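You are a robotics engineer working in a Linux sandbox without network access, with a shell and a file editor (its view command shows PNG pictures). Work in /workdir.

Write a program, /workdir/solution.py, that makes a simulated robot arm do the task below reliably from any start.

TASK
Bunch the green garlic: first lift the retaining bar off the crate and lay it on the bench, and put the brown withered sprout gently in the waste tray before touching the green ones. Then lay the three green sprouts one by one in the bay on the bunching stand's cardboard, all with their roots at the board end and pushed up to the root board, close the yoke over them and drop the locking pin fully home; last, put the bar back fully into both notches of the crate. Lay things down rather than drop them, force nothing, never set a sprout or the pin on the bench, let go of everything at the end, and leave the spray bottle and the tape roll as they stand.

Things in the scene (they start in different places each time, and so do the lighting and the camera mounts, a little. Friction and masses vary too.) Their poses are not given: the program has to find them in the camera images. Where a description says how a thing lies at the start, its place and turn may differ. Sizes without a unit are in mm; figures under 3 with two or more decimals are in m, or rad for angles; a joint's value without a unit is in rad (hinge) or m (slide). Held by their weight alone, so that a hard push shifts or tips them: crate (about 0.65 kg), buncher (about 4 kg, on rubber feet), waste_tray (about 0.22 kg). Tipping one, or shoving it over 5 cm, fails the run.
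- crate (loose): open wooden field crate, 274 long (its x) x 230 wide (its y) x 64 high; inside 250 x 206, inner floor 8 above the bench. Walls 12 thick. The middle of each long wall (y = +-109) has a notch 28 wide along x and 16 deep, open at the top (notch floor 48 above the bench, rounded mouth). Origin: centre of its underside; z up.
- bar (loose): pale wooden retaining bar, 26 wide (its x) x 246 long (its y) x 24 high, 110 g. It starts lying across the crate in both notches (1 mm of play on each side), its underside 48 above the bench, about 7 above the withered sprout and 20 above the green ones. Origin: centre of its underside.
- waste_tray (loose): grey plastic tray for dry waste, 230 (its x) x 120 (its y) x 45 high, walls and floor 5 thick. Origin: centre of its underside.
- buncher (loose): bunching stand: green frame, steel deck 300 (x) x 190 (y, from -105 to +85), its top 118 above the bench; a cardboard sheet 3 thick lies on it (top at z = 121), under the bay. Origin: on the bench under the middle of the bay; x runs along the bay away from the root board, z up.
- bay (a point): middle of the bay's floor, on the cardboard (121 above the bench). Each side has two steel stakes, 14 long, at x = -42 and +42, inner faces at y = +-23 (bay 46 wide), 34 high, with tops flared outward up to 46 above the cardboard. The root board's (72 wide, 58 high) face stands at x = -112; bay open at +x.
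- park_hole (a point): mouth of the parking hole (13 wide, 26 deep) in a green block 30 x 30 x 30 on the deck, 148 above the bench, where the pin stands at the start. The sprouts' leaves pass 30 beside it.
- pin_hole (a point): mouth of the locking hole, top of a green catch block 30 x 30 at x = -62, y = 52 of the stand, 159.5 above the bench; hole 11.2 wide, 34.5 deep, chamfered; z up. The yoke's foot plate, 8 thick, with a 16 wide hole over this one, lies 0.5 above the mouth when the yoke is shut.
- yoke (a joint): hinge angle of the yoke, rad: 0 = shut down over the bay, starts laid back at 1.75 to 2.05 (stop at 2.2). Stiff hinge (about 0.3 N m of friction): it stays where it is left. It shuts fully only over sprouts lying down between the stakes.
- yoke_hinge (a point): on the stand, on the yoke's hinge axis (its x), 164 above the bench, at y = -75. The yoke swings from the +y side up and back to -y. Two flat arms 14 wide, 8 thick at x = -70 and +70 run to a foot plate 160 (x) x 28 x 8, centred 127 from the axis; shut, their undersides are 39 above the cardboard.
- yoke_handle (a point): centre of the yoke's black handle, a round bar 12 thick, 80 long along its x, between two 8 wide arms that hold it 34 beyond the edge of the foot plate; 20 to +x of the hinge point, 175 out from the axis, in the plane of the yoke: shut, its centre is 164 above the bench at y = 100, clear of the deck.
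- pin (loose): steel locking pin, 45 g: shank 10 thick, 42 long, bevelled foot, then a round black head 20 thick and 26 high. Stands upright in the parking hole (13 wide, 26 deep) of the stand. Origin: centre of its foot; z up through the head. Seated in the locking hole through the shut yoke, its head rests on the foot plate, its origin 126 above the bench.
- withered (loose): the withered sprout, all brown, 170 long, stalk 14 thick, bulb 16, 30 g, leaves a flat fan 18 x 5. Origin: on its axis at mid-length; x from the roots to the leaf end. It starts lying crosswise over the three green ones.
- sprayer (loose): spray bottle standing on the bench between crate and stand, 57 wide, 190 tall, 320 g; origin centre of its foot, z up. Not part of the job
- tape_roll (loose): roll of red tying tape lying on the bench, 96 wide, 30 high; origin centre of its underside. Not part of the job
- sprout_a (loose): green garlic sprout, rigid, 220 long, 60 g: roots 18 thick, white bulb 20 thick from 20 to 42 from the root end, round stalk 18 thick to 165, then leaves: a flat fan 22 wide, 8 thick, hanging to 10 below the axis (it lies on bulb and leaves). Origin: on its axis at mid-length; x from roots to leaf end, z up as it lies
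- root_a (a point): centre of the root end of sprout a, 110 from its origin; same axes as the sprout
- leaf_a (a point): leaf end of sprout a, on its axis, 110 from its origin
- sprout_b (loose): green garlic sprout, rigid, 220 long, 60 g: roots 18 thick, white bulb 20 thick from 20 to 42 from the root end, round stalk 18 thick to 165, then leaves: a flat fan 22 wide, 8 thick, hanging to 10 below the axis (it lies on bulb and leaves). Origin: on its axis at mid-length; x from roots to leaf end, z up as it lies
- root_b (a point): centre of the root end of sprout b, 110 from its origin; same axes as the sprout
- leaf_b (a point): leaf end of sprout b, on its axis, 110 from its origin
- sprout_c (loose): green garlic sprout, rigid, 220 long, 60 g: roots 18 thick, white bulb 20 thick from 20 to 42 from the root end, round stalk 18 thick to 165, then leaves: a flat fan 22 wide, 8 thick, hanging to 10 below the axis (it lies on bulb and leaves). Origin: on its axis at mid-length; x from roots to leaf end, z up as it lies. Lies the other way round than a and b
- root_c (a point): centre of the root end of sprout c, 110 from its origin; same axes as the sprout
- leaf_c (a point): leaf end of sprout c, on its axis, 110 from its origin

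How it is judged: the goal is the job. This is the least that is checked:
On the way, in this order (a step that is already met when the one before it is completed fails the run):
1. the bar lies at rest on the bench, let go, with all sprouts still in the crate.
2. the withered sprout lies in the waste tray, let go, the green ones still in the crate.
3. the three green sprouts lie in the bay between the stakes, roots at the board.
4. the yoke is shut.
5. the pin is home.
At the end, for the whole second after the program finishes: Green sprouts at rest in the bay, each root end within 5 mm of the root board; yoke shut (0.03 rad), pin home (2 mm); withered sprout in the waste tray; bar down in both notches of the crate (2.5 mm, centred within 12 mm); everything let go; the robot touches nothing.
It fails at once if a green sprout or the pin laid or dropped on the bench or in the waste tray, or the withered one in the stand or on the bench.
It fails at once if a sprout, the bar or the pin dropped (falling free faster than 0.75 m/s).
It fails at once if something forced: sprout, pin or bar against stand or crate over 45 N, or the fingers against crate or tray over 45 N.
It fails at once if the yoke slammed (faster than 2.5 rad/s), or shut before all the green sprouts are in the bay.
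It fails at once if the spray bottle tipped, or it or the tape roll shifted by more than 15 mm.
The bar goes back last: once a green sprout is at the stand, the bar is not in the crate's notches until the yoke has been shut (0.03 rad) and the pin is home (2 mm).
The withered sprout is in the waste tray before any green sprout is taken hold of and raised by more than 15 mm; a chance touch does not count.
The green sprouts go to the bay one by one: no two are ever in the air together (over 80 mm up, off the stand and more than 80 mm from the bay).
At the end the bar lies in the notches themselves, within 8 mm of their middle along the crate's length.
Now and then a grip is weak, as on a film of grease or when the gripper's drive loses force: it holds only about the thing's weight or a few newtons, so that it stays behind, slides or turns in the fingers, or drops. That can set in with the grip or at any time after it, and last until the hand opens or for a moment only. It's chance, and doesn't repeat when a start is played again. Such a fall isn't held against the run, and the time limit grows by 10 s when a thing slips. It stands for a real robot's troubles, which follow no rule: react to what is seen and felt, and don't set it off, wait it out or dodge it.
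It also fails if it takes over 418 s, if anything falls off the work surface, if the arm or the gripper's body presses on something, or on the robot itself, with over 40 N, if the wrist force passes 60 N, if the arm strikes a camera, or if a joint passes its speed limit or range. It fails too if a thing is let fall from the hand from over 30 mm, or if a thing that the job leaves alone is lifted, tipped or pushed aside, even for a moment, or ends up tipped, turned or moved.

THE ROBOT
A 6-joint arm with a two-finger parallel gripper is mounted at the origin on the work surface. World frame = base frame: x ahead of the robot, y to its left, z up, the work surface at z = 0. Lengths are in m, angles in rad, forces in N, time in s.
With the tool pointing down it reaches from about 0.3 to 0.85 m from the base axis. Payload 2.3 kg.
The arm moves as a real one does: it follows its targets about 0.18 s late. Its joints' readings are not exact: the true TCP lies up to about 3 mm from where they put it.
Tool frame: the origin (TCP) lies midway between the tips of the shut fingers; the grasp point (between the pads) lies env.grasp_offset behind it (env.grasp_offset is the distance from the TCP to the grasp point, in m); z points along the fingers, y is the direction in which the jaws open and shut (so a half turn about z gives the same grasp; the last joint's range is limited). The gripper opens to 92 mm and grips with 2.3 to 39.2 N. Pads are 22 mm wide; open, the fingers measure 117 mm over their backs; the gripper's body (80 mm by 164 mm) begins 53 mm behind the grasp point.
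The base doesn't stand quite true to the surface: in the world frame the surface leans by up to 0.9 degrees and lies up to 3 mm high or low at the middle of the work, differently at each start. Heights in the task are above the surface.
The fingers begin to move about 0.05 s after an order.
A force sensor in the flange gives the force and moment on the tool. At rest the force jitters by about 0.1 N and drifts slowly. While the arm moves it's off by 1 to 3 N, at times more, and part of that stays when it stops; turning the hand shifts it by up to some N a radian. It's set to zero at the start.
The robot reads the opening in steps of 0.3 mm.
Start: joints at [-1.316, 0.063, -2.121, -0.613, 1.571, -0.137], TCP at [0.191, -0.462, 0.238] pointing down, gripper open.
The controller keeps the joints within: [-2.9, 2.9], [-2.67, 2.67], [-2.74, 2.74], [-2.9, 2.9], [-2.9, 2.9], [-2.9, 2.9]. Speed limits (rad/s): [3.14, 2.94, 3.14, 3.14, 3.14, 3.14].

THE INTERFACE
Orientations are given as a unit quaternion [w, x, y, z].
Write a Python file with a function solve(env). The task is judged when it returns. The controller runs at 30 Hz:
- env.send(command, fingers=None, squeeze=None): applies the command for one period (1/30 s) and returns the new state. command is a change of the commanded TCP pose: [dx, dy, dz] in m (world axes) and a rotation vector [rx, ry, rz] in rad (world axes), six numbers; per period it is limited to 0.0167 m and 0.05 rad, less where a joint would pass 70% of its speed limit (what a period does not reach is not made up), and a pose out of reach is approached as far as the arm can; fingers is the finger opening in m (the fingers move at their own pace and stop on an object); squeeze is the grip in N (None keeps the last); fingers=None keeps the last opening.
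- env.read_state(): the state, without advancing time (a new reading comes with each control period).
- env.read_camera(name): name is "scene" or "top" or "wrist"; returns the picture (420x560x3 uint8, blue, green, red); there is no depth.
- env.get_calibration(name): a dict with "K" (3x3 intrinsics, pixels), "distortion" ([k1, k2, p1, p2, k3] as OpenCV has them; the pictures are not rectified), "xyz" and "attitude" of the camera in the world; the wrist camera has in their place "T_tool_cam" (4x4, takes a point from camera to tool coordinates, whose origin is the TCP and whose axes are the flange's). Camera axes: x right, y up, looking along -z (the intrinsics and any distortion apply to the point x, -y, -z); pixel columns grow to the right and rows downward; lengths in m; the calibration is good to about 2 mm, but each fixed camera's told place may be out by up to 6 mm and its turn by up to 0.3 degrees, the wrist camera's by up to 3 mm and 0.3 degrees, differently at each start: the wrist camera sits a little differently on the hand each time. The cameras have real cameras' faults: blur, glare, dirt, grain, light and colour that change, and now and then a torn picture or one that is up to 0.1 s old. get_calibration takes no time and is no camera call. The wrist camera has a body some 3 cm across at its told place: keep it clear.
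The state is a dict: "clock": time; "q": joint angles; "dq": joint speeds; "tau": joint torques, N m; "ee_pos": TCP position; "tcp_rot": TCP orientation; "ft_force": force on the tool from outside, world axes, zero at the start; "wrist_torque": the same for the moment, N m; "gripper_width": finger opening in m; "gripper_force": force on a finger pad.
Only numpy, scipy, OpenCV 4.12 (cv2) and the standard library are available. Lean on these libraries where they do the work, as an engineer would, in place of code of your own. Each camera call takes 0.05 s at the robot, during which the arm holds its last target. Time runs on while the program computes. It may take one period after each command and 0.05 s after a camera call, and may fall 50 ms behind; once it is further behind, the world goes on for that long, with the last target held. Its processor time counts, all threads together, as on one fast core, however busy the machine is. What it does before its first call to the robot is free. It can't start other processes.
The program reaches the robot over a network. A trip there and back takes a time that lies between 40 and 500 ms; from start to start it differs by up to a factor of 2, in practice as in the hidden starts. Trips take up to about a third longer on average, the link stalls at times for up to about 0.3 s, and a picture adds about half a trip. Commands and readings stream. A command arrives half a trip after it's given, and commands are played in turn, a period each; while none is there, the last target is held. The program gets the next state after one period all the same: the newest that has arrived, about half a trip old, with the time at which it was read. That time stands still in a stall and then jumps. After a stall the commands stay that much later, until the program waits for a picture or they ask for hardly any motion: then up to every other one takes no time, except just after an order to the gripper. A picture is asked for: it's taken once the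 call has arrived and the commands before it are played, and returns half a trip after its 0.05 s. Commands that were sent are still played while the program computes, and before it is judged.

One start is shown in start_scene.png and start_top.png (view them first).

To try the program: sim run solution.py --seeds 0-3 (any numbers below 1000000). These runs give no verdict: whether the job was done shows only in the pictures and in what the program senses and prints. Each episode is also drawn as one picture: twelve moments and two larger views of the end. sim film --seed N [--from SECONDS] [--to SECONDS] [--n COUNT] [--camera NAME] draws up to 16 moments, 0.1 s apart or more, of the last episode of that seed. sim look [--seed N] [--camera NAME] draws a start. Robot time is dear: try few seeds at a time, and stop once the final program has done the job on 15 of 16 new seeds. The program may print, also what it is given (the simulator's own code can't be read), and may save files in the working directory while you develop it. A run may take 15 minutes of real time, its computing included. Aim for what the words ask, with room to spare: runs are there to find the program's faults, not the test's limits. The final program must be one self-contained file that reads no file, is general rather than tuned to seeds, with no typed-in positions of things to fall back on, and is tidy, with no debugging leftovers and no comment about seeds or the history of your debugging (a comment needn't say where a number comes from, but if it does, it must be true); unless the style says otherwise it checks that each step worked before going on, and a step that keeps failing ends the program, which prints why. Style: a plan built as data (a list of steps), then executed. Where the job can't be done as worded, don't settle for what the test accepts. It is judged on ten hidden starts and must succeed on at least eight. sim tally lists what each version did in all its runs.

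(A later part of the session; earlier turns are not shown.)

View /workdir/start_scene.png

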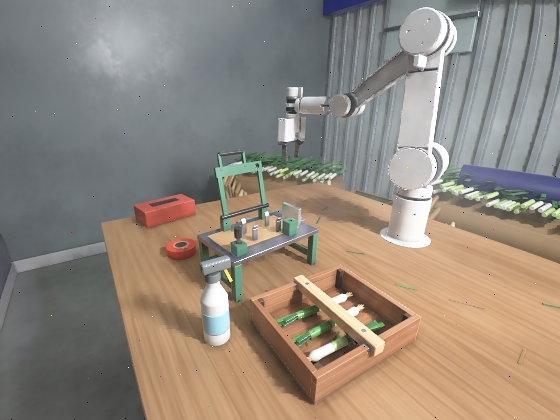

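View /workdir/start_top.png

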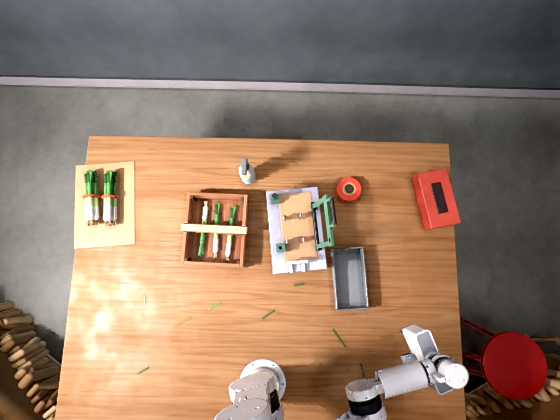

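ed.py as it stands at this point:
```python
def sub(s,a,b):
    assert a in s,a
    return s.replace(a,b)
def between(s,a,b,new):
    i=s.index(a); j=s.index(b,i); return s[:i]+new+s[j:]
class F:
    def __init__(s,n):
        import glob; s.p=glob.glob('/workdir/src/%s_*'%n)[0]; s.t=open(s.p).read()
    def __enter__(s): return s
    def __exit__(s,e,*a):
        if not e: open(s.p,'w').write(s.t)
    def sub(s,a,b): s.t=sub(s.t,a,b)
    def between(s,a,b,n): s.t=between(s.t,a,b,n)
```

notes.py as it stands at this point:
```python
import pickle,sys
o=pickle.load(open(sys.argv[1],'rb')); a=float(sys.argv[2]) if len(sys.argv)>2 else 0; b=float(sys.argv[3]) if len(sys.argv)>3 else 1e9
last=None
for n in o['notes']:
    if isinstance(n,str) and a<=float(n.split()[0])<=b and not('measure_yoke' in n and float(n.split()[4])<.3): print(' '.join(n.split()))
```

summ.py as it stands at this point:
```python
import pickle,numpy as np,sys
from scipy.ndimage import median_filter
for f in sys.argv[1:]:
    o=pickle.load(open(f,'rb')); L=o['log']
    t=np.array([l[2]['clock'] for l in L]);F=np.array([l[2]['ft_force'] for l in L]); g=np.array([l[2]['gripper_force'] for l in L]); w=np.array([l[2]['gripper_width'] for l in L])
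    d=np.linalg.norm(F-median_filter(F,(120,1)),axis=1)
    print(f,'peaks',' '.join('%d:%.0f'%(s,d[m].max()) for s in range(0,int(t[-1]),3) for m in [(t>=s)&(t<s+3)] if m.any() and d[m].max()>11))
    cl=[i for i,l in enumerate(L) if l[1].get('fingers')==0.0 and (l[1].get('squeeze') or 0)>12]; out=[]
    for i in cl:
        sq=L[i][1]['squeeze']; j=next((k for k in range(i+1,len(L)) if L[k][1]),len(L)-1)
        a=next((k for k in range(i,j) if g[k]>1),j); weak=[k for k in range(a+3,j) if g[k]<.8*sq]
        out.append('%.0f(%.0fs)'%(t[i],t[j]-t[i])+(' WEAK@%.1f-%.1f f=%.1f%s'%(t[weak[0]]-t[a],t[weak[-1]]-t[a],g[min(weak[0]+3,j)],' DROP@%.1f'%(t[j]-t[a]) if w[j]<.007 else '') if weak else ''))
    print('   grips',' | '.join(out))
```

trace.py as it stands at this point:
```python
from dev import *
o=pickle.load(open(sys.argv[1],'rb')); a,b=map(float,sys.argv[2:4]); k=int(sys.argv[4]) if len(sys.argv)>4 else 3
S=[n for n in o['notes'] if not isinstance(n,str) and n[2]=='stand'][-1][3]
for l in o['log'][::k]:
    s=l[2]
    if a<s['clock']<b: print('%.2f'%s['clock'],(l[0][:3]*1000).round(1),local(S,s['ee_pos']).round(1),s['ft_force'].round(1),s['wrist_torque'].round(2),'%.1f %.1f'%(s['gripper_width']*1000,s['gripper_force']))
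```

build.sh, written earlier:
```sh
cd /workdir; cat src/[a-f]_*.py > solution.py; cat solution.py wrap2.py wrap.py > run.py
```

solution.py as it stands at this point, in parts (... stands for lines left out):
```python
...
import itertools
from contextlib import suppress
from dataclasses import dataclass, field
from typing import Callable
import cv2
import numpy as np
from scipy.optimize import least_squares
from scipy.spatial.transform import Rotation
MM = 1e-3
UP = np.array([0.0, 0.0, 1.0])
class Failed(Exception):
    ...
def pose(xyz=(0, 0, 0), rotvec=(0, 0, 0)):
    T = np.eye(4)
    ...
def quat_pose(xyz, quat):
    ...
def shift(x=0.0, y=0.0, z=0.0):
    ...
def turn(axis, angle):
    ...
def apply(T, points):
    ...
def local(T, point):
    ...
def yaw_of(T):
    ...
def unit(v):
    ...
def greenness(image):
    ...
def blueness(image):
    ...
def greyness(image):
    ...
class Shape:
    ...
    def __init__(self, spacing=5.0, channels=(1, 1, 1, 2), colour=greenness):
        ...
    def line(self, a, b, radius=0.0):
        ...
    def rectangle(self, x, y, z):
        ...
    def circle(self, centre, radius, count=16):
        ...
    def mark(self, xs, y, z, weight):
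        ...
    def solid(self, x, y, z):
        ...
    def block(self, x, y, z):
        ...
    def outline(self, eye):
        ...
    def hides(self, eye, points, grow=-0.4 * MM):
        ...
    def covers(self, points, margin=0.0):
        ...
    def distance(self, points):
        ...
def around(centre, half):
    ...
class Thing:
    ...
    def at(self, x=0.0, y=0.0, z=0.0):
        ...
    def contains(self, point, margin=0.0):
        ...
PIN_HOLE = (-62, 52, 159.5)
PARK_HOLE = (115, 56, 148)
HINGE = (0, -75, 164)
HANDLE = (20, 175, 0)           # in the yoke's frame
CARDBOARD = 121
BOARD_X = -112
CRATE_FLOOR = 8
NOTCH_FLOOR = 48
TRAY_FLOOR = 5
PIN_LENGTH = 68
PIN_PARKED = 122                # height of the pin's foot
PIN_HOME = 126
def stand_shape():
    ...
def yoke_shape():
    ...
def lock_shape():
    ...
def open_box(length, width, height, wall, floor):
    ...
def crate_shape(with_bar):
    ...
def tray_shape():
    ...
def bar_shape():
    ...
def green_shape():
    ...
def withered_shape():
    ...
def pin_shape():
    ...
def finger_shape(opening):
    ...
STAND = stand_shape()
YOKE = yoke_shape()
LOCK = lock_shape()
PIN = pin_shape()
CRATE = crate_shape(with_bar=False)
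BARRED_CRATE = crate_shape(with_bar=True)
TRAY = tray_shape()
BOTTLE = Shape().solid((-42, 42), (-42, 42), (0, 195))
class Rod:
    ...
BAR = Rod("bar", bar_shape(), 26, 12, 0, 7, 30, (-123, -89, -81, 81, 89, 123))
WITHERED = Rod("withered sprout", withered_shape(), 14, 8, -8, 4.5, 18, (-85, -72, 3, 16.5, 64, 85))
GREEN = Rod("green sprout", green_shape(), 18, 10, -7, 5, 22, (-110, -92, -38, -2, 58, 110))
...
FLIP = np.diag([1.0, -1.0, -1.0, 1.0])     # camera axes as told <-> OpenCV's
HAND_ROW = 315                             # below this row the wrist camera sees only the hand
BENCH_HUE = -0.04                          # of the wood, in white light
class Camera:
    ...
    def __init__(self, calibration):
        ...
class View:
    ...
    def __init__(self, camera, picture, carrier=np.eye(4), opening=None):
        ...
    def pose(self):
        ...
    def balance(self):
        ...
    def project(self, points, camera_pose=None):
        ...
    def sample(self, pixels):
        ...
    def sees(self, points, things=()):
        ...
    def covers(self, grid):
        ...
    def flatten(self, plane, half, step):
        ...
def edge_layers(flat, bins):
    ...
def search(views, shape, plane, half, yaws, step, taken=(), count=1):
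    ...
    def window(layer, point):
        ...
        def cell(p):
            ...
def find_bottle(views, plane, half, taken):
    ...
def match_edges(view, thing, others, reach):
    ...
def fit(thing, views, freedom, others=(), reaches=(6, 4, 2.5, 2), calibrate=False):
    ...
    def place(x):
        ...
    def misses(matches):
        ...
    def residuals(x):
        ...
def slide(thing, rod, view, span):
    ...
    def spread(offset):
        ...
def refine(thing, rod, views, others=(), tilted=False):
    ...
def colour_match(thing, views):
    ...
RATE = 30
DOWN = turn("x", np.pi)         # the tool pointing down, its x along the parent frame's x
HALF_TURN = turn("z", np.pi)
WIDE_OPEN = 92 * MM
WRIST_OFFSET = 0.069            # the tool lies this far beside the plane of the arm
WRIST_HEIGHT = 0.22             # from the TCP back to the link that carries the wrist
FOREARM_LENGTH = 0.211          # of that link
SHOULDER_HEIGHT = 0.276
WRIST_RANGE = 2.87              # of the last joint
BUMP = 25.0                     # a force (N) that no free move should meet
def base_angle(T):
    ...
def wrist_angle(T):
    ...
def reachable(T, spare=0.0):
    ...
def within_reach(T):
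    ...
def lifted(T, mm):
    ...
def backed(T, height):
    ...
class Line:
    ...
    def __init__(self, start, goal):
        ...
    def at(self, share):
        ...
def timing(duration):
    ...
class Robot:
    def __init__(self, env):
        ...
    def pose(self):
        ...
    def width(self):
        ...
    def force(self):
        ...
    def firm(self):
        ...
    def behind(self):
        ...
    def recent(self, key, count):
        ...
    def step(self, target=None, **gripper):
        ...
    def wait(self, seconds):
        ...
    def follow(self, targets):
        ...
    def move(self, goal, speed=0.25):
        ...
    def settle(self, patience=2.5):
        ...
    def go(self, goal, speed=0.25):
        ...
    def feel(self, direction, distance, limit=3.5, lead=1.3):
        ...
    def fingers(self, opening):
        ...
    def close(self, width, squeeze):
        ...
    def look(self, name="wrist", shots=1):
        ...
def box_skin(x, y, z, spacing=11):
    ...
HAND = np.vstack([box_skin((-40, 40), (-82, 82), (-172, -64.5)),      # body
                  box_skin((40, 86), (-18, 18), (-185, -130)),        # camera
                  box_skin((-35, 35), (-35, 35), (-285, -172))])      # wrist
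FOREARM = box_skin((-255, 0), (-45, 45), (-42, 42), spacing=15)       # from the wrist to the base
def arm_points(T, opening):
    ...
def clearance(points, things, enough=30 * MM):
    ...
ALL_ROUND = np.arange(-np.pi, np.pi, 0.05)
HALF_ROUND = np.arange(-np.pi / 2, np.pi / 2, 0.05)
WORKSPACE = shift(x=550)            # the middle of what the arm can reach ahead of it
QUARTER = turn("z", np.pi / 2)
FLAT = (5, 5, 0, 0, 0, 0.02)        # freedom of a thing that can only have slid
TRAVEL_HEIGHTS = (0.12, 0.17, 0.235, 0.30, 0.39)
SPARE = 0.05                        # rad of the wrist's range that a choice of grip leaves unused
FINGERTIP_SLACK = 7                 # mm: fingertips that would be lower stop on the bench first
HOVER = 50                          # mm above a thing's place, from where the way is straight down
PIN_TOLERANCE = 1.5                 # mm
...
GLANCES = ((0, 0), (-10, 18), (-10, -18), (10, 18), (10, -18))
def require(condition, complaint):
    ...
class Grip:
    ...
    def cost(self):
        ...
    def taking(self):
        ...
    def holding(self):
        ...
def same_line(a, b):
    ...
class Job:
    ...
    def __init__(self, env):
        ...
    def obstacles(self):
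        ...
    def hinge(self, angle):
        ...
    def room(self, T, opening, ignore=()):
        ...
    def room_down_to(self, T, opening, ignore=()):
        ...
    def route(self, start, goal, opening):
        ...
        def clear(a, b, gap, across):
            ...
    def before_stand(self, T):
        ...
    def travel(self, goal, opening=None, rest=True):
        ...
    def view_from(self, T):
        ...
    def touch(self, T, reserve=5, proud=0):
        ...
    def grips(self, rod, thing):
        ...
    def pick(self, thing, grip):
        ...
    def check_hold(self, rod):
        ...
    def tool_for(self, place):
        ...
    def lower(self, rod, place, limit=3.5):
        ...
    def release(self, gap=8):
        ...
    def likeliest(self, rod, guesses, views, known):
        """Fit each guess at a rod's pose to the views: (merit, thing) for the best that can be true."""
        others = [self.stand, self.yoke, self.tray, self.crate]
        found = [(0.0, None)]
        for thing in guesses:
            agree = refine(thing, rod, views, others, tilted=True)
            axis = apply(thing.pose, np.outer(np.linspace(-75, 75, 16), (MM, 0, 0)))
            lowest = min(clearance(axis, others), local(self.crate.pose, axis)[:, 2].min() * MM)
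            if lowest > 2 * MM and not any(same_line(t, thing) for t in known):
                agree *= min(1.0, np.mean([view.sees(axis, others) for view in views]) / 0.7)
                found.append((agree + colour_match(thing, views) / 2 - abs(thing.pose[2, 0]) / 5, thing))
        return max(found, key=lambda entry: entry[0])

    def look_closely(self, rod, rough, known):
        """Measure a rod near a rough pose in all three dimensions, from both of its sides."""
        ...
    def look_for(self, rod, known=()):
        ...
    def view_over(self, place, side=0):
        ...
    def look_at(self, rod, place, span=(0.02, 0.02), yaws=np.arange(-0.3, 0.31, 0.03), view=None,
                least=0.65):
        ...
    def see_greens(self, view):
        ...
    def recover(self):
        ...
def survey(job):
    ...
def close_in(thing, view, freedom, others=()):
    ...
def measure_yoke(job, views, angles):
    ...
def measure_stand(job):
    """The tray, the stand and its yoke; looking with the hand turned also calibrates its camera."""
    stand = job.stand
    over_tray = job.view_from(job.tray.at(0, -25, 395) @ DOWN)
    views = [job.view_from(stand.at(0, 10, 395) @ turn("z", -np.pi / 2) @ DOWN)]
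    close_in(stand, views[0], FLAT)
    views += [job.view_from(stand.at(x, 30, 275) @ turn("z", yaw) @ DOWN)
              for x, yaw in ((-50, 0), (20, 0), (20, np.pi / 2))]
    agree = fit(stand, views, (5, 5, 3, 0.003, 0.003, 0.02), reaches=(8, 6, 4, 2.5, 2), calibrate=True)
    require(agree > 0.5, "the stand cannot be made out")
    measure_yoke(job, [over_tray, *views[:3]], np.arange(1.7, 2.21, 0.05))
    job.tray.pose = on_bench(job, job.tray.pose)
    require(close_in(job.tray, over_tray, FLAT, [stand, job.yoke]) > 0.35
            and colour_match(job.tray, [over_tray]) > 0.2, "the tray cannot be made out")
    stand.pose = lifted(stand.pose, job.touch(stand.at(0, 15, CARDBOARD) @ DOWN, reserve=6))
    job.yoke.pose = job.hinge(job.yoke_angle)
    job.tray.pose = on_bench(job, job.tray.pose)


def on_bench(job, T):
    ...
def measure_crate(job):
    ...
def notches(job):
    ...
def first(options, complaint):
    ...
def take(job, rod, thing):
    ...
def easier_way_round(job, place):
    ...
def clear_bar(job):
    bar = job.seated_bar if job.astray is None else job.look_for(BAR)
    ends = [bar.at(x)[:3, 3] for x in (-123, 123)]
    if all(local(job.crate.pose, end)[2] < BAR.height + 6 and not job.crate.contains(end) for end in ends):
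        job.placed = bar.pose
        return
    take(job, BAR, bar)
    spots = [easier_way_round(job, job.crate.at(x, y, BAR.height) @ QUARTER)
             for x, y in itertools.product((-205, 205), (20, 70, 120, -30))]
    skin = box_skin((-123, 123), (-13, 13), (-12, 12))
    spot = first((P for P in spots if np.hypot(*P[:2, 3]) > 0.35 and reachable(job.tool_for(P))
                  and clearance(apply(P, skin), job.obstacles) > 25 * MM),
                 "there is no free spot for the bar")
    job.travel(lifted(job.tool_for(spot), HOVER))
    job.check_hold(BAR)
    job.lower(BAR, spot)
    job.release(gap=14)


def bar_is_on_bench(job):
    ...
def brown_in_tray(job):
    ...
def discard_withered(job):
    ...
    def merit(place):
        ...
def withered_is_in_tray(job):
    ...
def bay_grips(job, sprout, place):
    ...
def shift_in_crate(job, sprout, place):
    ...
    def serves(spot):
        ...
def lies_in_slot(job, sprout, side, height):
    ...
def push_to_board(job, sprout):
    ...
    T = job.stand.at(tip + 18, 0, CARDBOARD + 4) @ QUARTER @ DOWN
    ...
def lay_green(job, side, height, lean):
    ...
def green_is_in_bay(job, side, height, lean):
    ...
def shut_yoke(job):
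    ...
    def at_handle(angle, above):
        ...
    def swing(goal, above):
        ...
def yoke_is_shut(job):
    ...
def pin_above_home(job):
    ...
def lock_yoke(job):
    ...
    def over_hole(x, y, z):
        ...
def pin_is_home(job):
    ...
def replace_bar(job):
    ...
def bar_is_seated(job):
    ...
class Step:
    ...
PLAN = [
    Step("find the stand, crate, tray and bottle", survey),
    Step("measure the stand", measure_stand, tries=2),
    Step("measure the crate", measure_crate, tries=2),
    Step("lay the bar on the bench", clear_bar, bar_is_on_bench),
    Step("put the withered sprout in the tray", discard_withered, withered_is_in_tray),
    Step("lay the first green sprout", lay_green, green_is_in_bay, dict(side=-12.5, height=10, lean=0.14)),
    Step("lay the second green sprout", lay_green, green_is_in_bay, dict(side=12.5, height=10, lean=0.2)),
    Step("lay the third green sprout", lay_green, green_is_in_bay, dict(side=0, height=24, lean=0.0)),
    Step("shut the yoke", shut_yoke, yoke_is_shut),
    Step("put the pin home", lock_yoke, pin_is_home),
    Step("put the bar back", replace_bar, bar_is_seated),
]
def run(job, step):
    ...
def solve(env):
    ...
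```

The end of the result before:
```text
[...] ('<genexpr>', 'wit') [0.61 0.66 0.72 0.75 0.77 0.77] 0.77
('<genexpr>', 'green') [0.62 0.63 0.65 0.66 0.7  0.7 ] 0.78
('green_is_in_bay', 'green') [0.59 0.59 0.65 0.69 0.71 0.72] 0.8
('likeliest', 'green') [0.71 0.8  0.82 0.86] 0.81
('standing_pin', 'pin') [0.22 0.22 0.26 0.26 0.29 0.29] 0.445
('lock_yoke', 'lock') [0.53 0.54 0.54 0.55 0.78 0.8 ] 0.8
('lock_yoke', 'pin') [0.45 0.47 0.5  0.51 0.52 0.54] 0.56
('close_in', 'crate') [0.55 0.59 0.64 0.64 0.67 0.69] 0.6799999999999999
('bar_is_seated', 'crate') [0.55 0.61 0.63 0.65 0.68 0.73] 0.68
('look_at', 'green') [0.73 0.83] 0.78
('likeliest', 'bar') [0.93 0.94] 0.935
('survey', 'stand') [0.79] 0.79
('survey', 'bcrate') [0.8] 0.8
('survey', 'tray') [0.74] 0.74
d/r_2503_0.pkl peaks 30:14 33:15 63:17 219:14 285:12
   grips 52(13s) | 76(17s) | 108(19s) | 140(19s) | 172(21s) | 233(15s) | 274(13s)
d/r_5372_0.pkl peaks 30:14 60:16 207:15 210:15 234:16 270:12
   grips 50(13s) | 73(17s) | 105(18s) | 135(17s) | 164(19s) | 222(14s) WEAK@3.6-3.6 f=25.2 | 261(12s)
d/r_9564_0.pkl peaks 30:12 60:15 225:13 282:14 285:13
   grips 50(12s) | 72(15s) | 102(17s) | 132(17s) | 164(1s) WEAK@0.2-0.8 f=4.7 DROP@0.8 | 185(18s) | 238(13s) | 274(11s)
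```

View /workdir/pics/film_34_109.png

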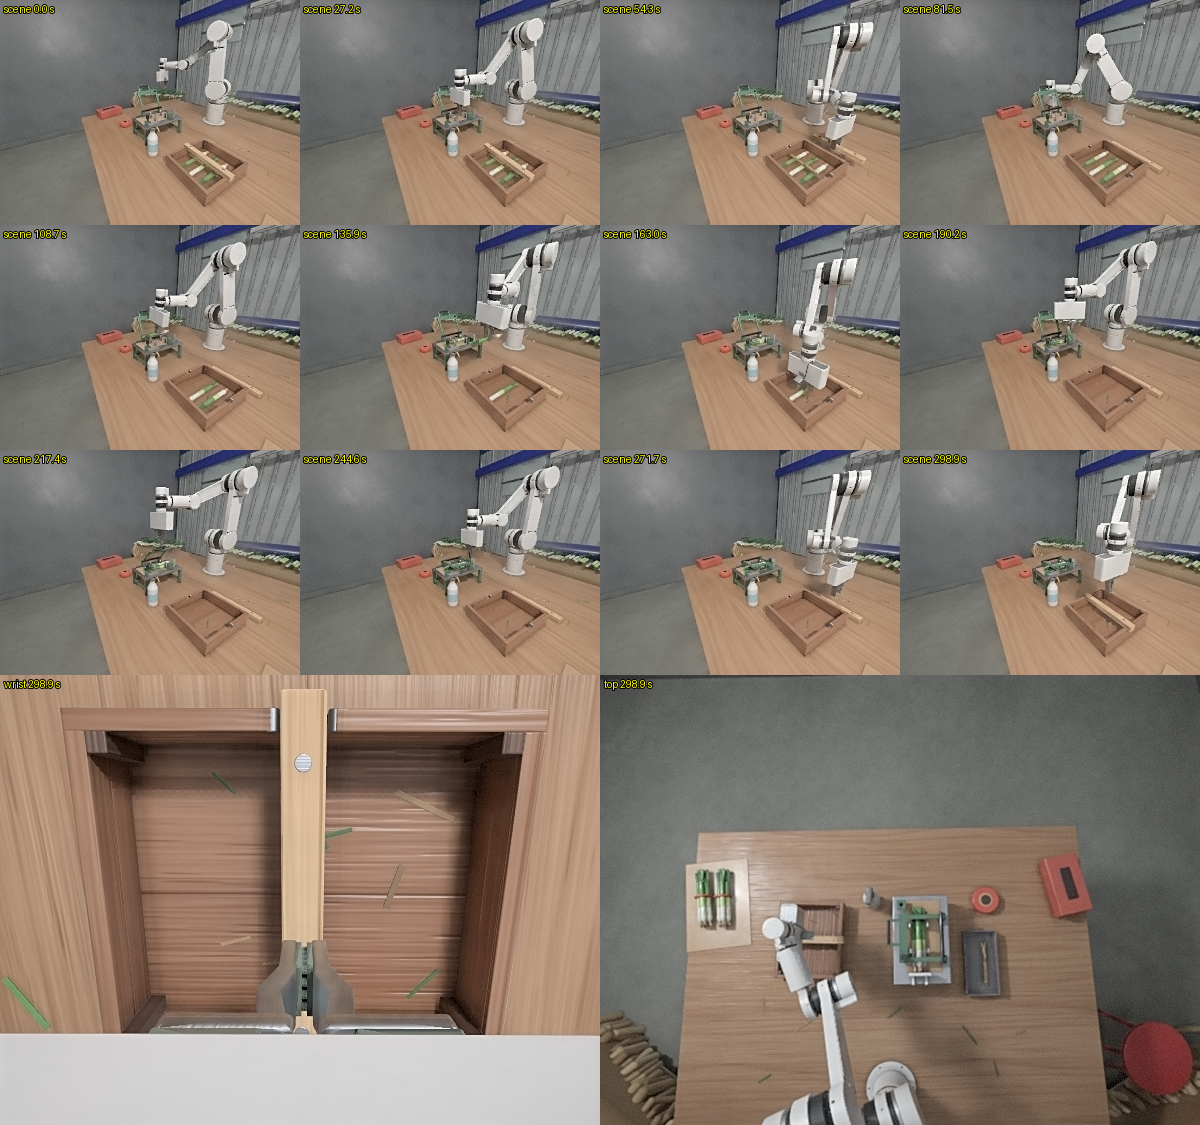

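```bash
cd /workdir && python3 - <<'E'
from ed import *
with F('f') as f:
    f.sub("CARDBOARD) @ DOWN, reserve=6","CARDBOARD) @ DOWN, reserve=8")
E
sh build.sh; md5sum solution.py; sim run solution.py --seeds 200-203 | grep -v "  done: "
```

```text
2e68a6d6b2c0e10a66fe3bb707a31d05  solution.py
seed 200: ran (271.07 s, 3.44 s of it while the program computed)
  peaks (forces smoothed over 0.04 s; joint_speed as a share of its limit): {'wrist_N': 14.75, 'joint_speed': 0.47}
  printed:
    The job is done.
seed 201: ran (315.12 s, 4.28 s of it while the program computed)
  peaks (forces smoothed over 0.04 s; joint_speed as a share of its limit): {'wrist_N': 16.27, 'joint_speed': 0.48}
  printed:
      51.6 s  lay the bar on the bench, try 1: it slipped out of the fingers
    The job is done.
seed 202: ran (334.5 s, 4.33 s of it while the program computed)
  peaks (forces smoothed over 0.04 s; joint_speed as a share of its limit): {'wrist_N': 21.83, 'joint_speed': 0.45}
  printed:
     113.2 s  lay the first green sprout, try 1: the grip has gone weak
    The job is done.
seed 203: ran (293.01 s, 5.73 s of it while the program computed)
  peaks (forces smoothed over 0.04 s; joint_speed as a share of its limit): {'wrist_N': 16.37, 'joint_speed': 0.45}
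  printed:
     247.7 s  put the bar back, try 1: it slipped out of the fingers
     258.6 s  put the bar back, try 2: there is no room to take the bar
     268.6 s  put the bar back, try 3: there is no room to take the bar
     279.1 s  put the bar back, try 4: there is no room to take the bar
     289.3 s  put the bar back, try 5: there is no room to take the bar
    Stopped: could not put the bar back: there is no room to take the bar
seed 200 drawn, picture: /workdir/pics/film_38_200.png
seed 201 drawn, picture: /workdir/pics/film_38_201.png
seed 202 drawn, picture: /workdir/pics/film_38_202.png
seed 203 drawn, picture: /workdir/pics/film_38_203.png
4 run
```

```bash
cd /workdir && sim film --seed 203 --from 243 --to 260 --n 16 --camera wrist
```

View /workdir/pics/part_6_203.png

View /workdir/pics/film_38_203.png

```text
picture: /workdir/pics/part_6_203.png
```

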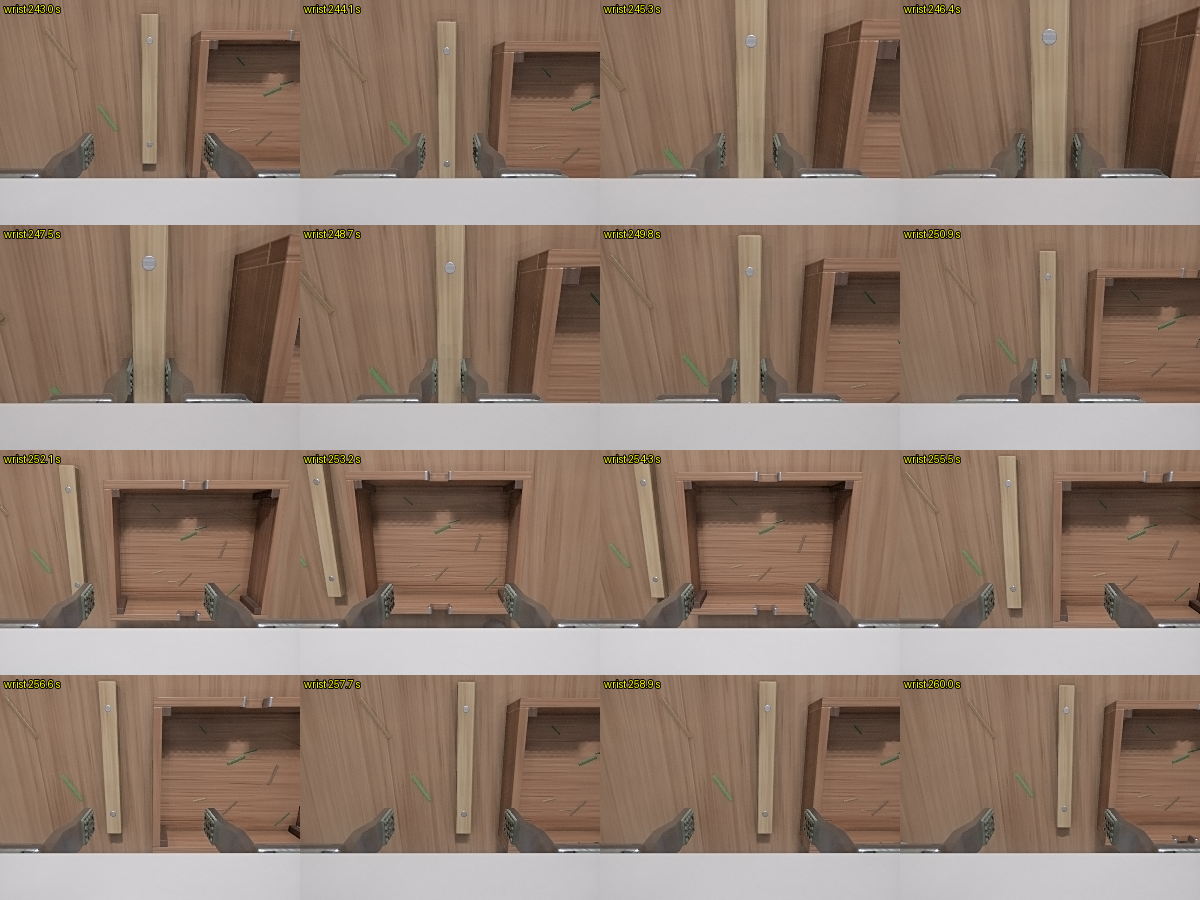

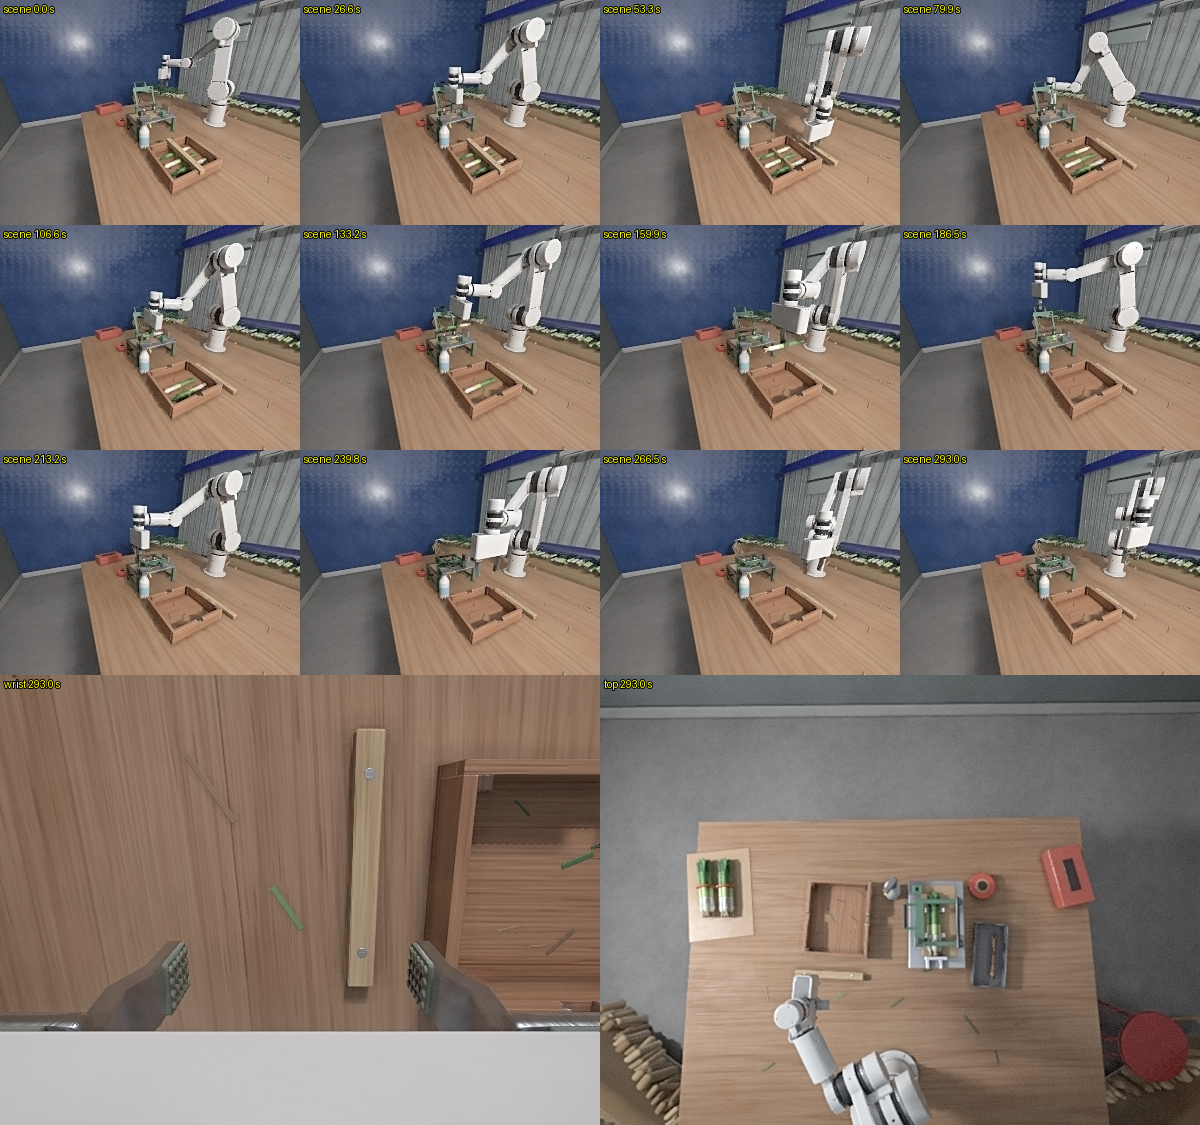

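```bash
cd /workdir && cat > t_bar.py <<'E'

def _probe(job):
    bar=job.bar; job.astray=bar.pose[:3,3]; job.taken_from=bar.pose; job.bar=None
    t=job.look_for(BAR); rel=np.linalg.inv(job.crate.pose)@t.pose
    print('bar in crate frame',_show(rel),'was',_show(np.linalg.inv(job.crate.pose)@bar.pose))
    for fl in (0,np.pi):
        T=t.pose@Grip(BAR,0,0,0,fl).taking
        print(fl,reachable(T,SPARE),job.room(T,.04),job.room_down_to(T,.04), [(round(clearance(arm_points(T,.04),[o])*1000,1)) for o in job.obstacles])
    job.bar=t
PLAN=PLAN[:4]+[Step('probe',_probe,tries=1)]
E
cat solution.py wrap2.py wrap.py t_bar.py > run2.py; sim run run2.py --seeds 203
```

```text
seed 203: ran (68.29 s, 2.03 s of it while the program computed)
  peaks (forces smoothed over 0.04 s; joint_speed as a share of its limit): {'wrist_N': 16.44, 'joint_speed': 0.45}
  printed:
       6.3 s  done: find the stand, crate, tray and bottle
      30.9 s  done: measure the stand
      44.3 s  done: measure the crate
      62.5 s  done: lay the bar on the bench
    bar in crate frame [-205.    20.3    6.8   -0.     0.7   90. ] was [-204.9   21.4   12.     0.     0.    90.1]
    0 True -0.00012018728919527266 -0.00012018728919527266 [30.0, 30.0, np.float64(-0.1), 30.0, 30.0]
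    3.141592653589793 True -0.00012018728919530042 -0.00012018728919530042 [30.0, 30.0, np.float64(-0.1), 30.0, 30.0]
      66.3 s  done: probe
    The job is done.
    LOG d/r_6495_0.pkl
seed 203 drawn, picture: /workdir/pics/film_39_203.png
1 run
```

```bash
cd /workdir && python3 - <<'E'
from ed import *
with F('f') as f:
    f.sub("itertools.product((-205, 205), (20, 70, 120, -30))","itertools.product((-225, -205, 225), (20, 70, 120, -30))")
with F('e') as f:
    f.sub("""                found.append((agree + colour_match(thing, views) / 2 - abs(thing.pose[2, 0]) / 5, thing))
""","""                found.append((agree + colour_match(thing, views) / 2 - abs(thing.pose[2, 0]) / 5, thing))
                centre = thing.pose[:3, 3]
                lying = rod.height + (CRATE_FLOOR if self.crate.contains(centre) else 0)
                thing.pose = lifted(thing.pose, max(0, lying - local(self.crate.pose, centre)[2]))
""")
    f.sub('''(merit, thing) for the best that can be true."""''','''(merit, thing) for the best that can be true.
        A rod that seems sunk into the bench or the crate's floor is raised onto it."""''')
E
cat > t_bar.py <<'E'

def _probe(job):
    job.astray=job.bar.pose[:3,3]; job.taken_from=job.bar.pose; job.bar=None
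    replace_bar(job)
PLAN=PLAN[:4]+[Step('probe',_probe,bar_is_seated,tries=1)]
E
sh build.sh; awk 'length>110' solution.py; cat solution.py wrap2.py wrap.py t_bar.py > run2.py; sim run run2.py --seeds 203; python3 notes.py d/r_6495_1.pkl 45 200 | cut -c1-170
```

```text
seed 203: ran (83.48 s, 2.09 s of it while the program computed)
  peaks (forces smoothed over 0.04 s; joint_speed as a share of its limit): {'wrist_N': 16.27, 'joint_speed': 0.45}
  printed:
       6.3 s  done: find the stand, crate, tray and bottle
      30.9 s  done: measure the stand
      44.4 s  done: measure the crate
      62.9 s  done: lay the bar on the bench
      79.8 s  probe, try 1: it slipped out of the fingers
    Stopped: could not probe: it slipped out of the fingers
    LOG d/r_6495_1.pkl
seed 203 drawn, picture: /workdir/pics/film_40_203.png
1 run
47.6 close 25.9 q6 -1.28 est -1.28
52.0 fit <genexpr> bar 0.75 [335.3 231.6 60.9 -0.2 4.2 86. ] d [-0.1 0.2 -1. -0. 4.1 -0.1]
58.9 feel lower True went 20.3 of 23.0 stand [-197.1 373.1 1.2] crate [-224.3 20.4 4. ]
62.9 search bar [0.57, 0.21]
62.9 refine look_at bar 0.76 [335.7 233.5 11.8 -0.2 0. 86.2] d [1.5 0.5 0. 0. 0. 0.1]
62.9 refine look_at bar 0.32 [317.5 244.9 11.7 -0.2 0. 82.7] d [11.6 0.7 -0. 0. 0. 0. ]
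65.8 search crate [0.29]
65.8 fit close_in crate 0.56 [557.3 196.1 0.7 -0. -0.2 -3.9] d [-1.3 1.6 -0. -0. 0. 0. ]
71.1 search bar [0.64, 0.38]
71.1 refine likeliest bar 0.88 [335.6 232.1 6.5 -0.2 0.7 86.1] d [ 0.6 0.1 -5.3 -0. 0.7 -0.1]
71.1 refine likeliest bar 0.47 [311.6 254.6 5.7 -0.2 0.4 86.1] d [19.4 -0.5 -6. -0. 0.3 -0.1]
71.1 refine likeliest bar 0.88 [335.6 232. 6.5 -0.2 0.6 86.1] d [-1.5 0.1 -5.3 -0. 0.6 -0.1]
71.1 refine likeliest bar 0.89 [335.6 232. 6.5 -0.2 0.6 86.1] d [-2.3 0.1 -5. -0. 9.2 -0.1]
71.1 refine likeliest bar 0.88 [335.6 232.1 6.5 -0.2 0.7 86.1] d [-0.6 0.1 -5.5 0. -7.9 -0.1]
71.1 refine likeliest bar 0.89 [335.6 232. 6.5 -0.2 0.6 86.1] d [-1.5 0.1 4.7 -0. 0.6 -0.1]
71.1 refine likeliest bar 0.88 [335.6 232.1 6.5 -0.2 0.7 86.1] d [-0.7 0.1 4.8 -0. 9.3 -0.1]
71.1 refine likeliest bar 0.89 [335.6 232. 6.5 -0.2 0.6 86.1] d [-2.2 0.1 4.4 0. -8. -0.1]
71.1 refine likeliest bar 0.89 [335.6 232. 6.5 -0.2 0.6 86.1] d [ -1.5 0.1 -15.3 -0. 0.6 -0.1]
71.1 refine likeliest bar 0.89 [335.6 232. 6.5 -0.2 0.6 86.1] d [ -3.8 0.1 -14.9 -0. 9.2 -0. ]
71.1 refine likeliest bar 0.88 [335.6 232.1 6.5 -0.2 0.7 86.1] d [ 0.9 0.1 -15.4 0. -7.9 -0.1]
78.5 feel pick False went 16.7 of 16.5 stand [-197.7 373. 1.8] crate [-223.7 20.6 4.6]
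79.0 close 25.9 q6 -1.06 est -1.06
```

```bash
cd /workdir && python3 summ.py d/r_6495_1.pkl; python3 trace.py d/r_6495_1.pkl 78.8 80 3; md5sum solution.py; sim run solution.py --seeds 204-207 | grep -v "  done: "
```

```text
d/r_6495_1.pkl peaks 27:15 30:16 57:17
   grips 47(12s) | 78(1s) WEAK@0.2-0.9 f=4.9 DROP@1.0
78.82 [0. 0. 0.] [-197.7  373.1    5.6] [3.4 1.9 0.9] [-0.06  0.22 -0.07] 25.9 8.3
78.92 [0. 0. 0.] [-197.7  373.     5.7] [3.5 2.2 0.4] [-0.06  0.14 -0.06] 25.9 30.0
79.02 [0.  0.  0.1] [-197.7  373.     5.7] [3.6 2.3 0.1] [-0.04  0.12 -0.08] 25.9 22.5
79.12 [0.  0.  0.6] [-197.7  373.1    5.7] [3.5 2.3 0.3] [-0.03  0.13 -0.06] 25.9 4.9
79.22 [0.  0.  1.6] [-197.7  373.     5.7] [3.6 2.2 0.1] [-0.04  0.12 -0.07] 25.9 4.8
79.32 [0.  0.  2.6] [-197.7  373.1    5.7] [4.  2.3 0.1] [-0.03  0.11 -0.05] 25.9 4.8
79.42 [0.  0.  3.1] [-197.5  373.1    6.4] [ 3.4  2.5 -0.4] [-0.03  0.14 -0.06] 25.9 4.8
79.52 [0.  0.  3.1] [-197.3  373.2    8.8] [ 2.9  1.6 -2.2] [-0.02  0.13 -0.05] 25.9 4.8
79.61 [0.  0.  2.8] [-197.4  373.2   14.2] [ 3.7  2.5 -1.7] [-0.03  0.05 -0.05] 25.9 4.8
79.72 [0.  0.  1.9] [-197.2  373.2   23.3] [3.8 2.8 0.8] [-0.07  0.3  -0.07] 23.6 3.4
79.83 [0. 0. 0.] [-196.7  373.5   33.8] [ 4.   1.7 -0.2] [-0.02  0.12 -0.06] 3.1 0.0
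79.92 [0. 0. 0.] [-196.2  373.7   43.2] [ 3.7  2.3 -1.1] [-0.03  0.12 -0.06] 0.6 0.0
c0ed6898d7f60c3c67b21c82abee33df  solution.py
seed 204: ran (301.77 s, 3.46 s of it while the program computed)
  peaks (forces smoothed over 0.04 s; joint_speed as a share of its limit): {'wrist_N': 14.09, 'joint_speed': 0.45}
  printed:
    The job is done.
seed 205: ran (314.27 s, 4.44 s of it while the program computed)
  peaks (forces smoothed over 0.04 s; joint_speed as a share of its limit): {'wrist_N': 16.82, 'joint_speed': 0.43}
  printed:
     137.3 s  lay the second green sprout, try 1: it slipped out of the fingers
    The job is done.
seed 206: ran (308.31 s, 3.69 s of it while the program computed)
  peaks (forces smoothed over 0.04 s; joint_speed as a share of its limit): {'wrist_N': 15.45, 'joint_speed': 0.48}
  printed:
    The job is done.
seed 207: ran (304.03 s, 3.38 s of it while the program computed)
  peaks (forces smoothed over 0.04 s; joint_speed as a share of its limit): {'wrist_N': 13.9, 'joint_speed': 0.48}
  printed:
    The job is done.
seed 204 drawn, picture: /workdir/pics/film_44_204.png
seed 205 drawn, picture: /workdir/pics/film_44_205.png
seed 206 drawn, picture: /workdir/pics/film_44_206.png
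seed 207 drawn, picture: /workdir/pics/film_44_207.png
4 run
```

```bash
cd /workdir && sim run solution.py --seeds 208-211 | grep -v "  done: "
```

```text
seed 208: ran (303.12 s, 5.17 s of it while the program computed)
  peaks (forces smoothed over 0.04 s; joint_speed as a share of its limit): {'wrist_N': 16.19, 'joint_speed': 0.45}
  printed:
     138.9 s  lay the second green sprout, try 1: it slipped out of the fingers
    The job is done.
seed 209: ran (307.67 s, 3.92 s of it while the program computed)
  peaks (forces smoothed over 0.04 s; joint_speed as a share of its limit): {'wrist_N': 13.59, 'joint_speed': 0.47}
  printed:
    The job is done.
seed 210: ran (313.62 s, 4.39 s of it while the program computed)
  peaks (forces smoothed over 0.04 s; joint_speed as a share of its limit): {'wrist_N': 16.53, 'joint_speed': 0.47}
  printed:
      50.9 s  lay the bar on the bench, try 1: the grip has gone weak
    The job is done.
seed 211: ran (311.62 s, 4.22 s of it while the program computed)
  peaks (forces smoothed over 0.04 s; joint_speed as a share of its limit): {'wrist_N': 15.42, 'joint_speed': 0.49}
  printed:
      54.7 s  lay the bar on the bench, try 1: it slipped out of the fingers
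    The job is done.
seed 208 drawn, picture: /workdir/pics/film_48_208.png
seed 209 drawn, picture: /workdir/pics/film_48_209.png
seed 210 drawn, picture: /workdir/pics/film_48_210.png
seed 211 drawn, picture: /workdir/pics/film_48_211.png
4 run
```

```bash
cd /workdir && sim run solution.py --seeds 212-215 | grep -v "  done: "
```

```text
seed 212: ran (314.36 s, 4.67 s of it while the program computed)
  peaks (forces smoothed over 0.04 s; joint_speed as a share of its limit): {'wrist_N': 18.1, 'joint_speed': 0.47}
  printed:
      75.6 s  put the withered sprout in the tray, try 1: it slipped out of the fingers
     122.7 s  lay the first green sprout, try 1: it slipped out of the fingers
    The job is done.
seed 213: ran (308.47 s, 3.33 s of it while the program computed)
  peaks (forces smoothed over 0.04 s; joint_speed as a share of its limit): {'wrist_N': 16.6, 'joint_speed': 0.45}
  printed:
    The job is done.
seed 214: ran (159.04 s, 3.77 s of it while the program computed)
  peaks (forces smoothed over 0.04 s; joint_speed as a share of its limit): {'wrist_N': 13.9, 'joint_speed': 0.46}
  printed:
      53.1 s  lay the bar on the bench, try 1: there is no clear way for the hand
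      77.0 s  lay the bar on the bench, try 2: there is no clear way for the hand
     100.4 s  lay the bar on the bench, try 3: there is no clear way for the hand
     124.3 s  lay the bar on the bench, try 4: there is no clear way for the hand
     148.2 s  lay the bar on the bench, try 5: there is no clear way for the hand
    Stopped: could not lay the bar on the bench: there is no clear way for the hand
seed 215: ran (319.46 s, 4.69 s of it while the program computed)
  peaks (forces smoothed over 0.04 s; joint_speed as a share of its limit): {'wrist_N': 18.36, 'joint_speed': 0.46}
  printed:
      77.9 s  put the withered sprout in the tray, try 1: it slipped out of the fingers
    The job is done.
seed 212 drawn, picture: /workdir/pics/film_52_212.png
seed 213 drawn, picture: /workdir/pics/film_52_213.png
seed 214 drawn, picture: /workdir/pics/film_52_214.png
seed 215 drawn, picture: /workdir/pics/film_52_215.png
4 run
```

View /workdir/pics/film_52_214.png

```bash
cd /workdir && ls *.py; python3 - <<'E'
import pickle,glob,numpy as np
for f in sorted(glob.glob('d/r_*.pkl')):
    o=pickle.load(open(f,'rb'))
    N=[n for n in o.get('notes',[]) if not isinstance(n,str)]
    out=[]
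    for k in ('bcrate','stand','tray'):
        m=[n for n in N if n[2]==k]
        if m: T=m[-1][3]; out.append((k,(T[:2,3]*1000).round(),round(np.degrees(np.arctan2(T[1,0],T[0,0])),1)))
    print(f,*out)
E
```

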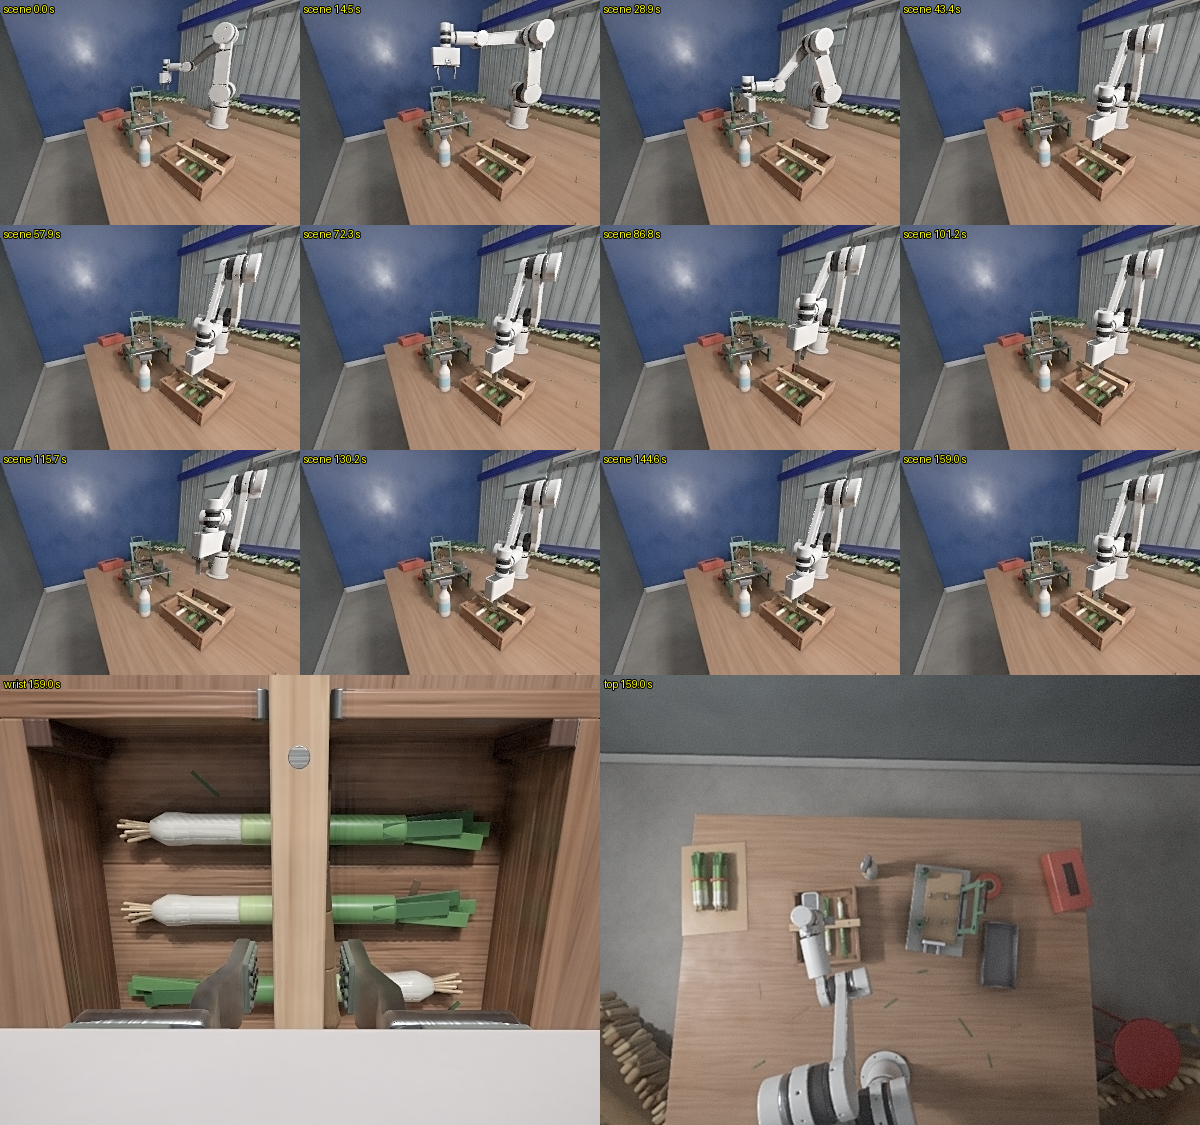

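```text
dev.py
ed.py
exp1.py
inject.py
marg.py
notes.py
probe.py
run.py
run2.py
solution.py
summ.py
t.py
t2.py
t_bar.py
t_pin.py
t_tray.py
trace.py
views.py
wrap.py
wrap2.py
d/r_2391_0.pkl ('bcrate', array([592., 230.]), np.float64(-3.2)) ('stand', array([ 559., -109.]), np.float64(-6.4)) ('tray', array([ 401., -339.]), np.float64(-4.8))
d/r_2503_0.pkl ('bcrate', array([542., 296.]), np.float64(3.2)) ('stand', array([565., -80.]), np.float64(6.6)) ('tray', array([ 456., -396.]), np.float64(-4.9))
d/r_2784_0.pkl ('bcrate', array([576., 235.]), np.float64(-5.8)) ('stand', array([514., -94.]), np.float64(-4.6)) ('tray', array([ 474., -368.]), np.float64(-0.4))
d/r_2895_0.pkl
d/r_2895_1.pkl
d/r_2895_2.pkl ('bcrate', array([565., 243.]), np.float64(-3.8)) ('stand', array([ 560., -102.]), np.float64(4.2)) ('tray', array([ 516., -386.]), np.float64(-3.9))
d/r_2946_0.pkl ('bcrate', array([553., 241.]), np.float64(-6.1)) ('stand', array([ 568., -101.]), np.float64(0.8)) ('tray', array([ 490., -353.]), np.float64(3.7))
d/r_3020_0.pkl
d/r_3647_0.pkl ('bcrate', array([570., 238.]), np.float64(-1.8)) ('stand', array([ 592., -157.]), np.float64(-2.6)) ('tray', array([ 458., -378.]), np.float64(5.9))
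d/r_4391_0.pkl ('bcrate', array([573., 208.]), np.float64(0.9)) ('stand', array([ 590., -163.]), np.float64(-4.9)) ('tray', array([ 619., -346.]), np.float64(0.1))
d/r_4391_1.pkl ('bcrate', array([573., 208.]), np.float64(0.9)) ('stand', array([ 590., -163.]), np.float64(-4.9)) ('tray', array([ 504., -351.]), np.float64(0.1))
d/r_4391_2.pkl ('bcrate', array([573., 208.]), np.float64(0.9)) ('stand', array([ 590., -163.]), np.float64(-4.9)) ('tray', array([ 504., -351.]), np.float64(0.2))
d/r_5372_0.pkl ('bcrate', array([571., 210.]), np.float64(-2.4)) ('stand', array([ 562., -132.]), np.float64(5.2)) ('tray', array([ 434., -386.]), np.float64(0.6))
d/r_6180_0.pkl ('bcrate', array([526., 226.]), np.float64(-6.7)) ('stand', array([ 524., -104.]), np.float64(3.0)) ('tray', array([ 454., -321.]), np.float64(-8.8))
d/r_6180_1.pkl ('bcrate', array([526., 226.]), np.float64(-6.7)) ('stand', array([ 524., -104.]), np.float64(3.0)) ('tray', array([ 454., -321.]), np.float64(-8.9))
d/r_6495_0.pkl ('bcrate', array([559., 196.]), np.float64(-3.9)) ('stand', array([ 526., -145.]), np.float64(-1.1)) ('tray', array([ 415., -353.]), np.float64(-6.7))
d/r_6495_1.pkl ('bcrate', array([559., 196.]), np.float64(-3.9)) ('stand', array([ 526., -145.]), np.float64(-1.0)) ('tray', array([ 415., -353.]), np.float64(-6.6))
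d/r_7808_0.pkl ('bcrate', array([539., 216.]), np.float64(6.0)) ('stand', array([578., -88.]), np.float64(-1.3)) ('tray', array([ 505., -337.]), np.float64(0.5))
d/r_8624_0.pkl ('bcrate', array([527., 271.]), np.float64(-2.9)) ('stand', array([545., -89.]), np.float64(0.8)) ('tray', array([ 466., -357.]), np.float64(-2.7))
d/r_8624_1.pkl ('bcrate', array([527., 271.]), np.float64(-2.9)) ('stand', array([545., -89.]), np.float64(0.8)) ('tray', array([ 466., -357.]), np.float64(-2.7))
d/r_9059_0.pkl
d/r_9350_0.pkl ('bcrate', array([557., 212.]), np.float64(-5.8)) ('stand', array([ 526., -105.]), np.float64(-6.2)) ('tray', array([546.,  27.]), np.float64(-6.3))
d/r_9350_1.pkl ('bcrate', array([555., 210.]), np.float64(-6.0)) ('stand', array([ 525., -107.]), np.float64(-6.4)) ('tray', array([ 390., -326.]), np.float64(-6.3))
d/r_9564_0.pkl ('bcrate', array([517., 284.]), np.float64(-2.6)) ('stand', array([ 505., -102.]), np.float64(-0.1)) ('tray', array([ 421., -330.]), np.float64(0.1))
```

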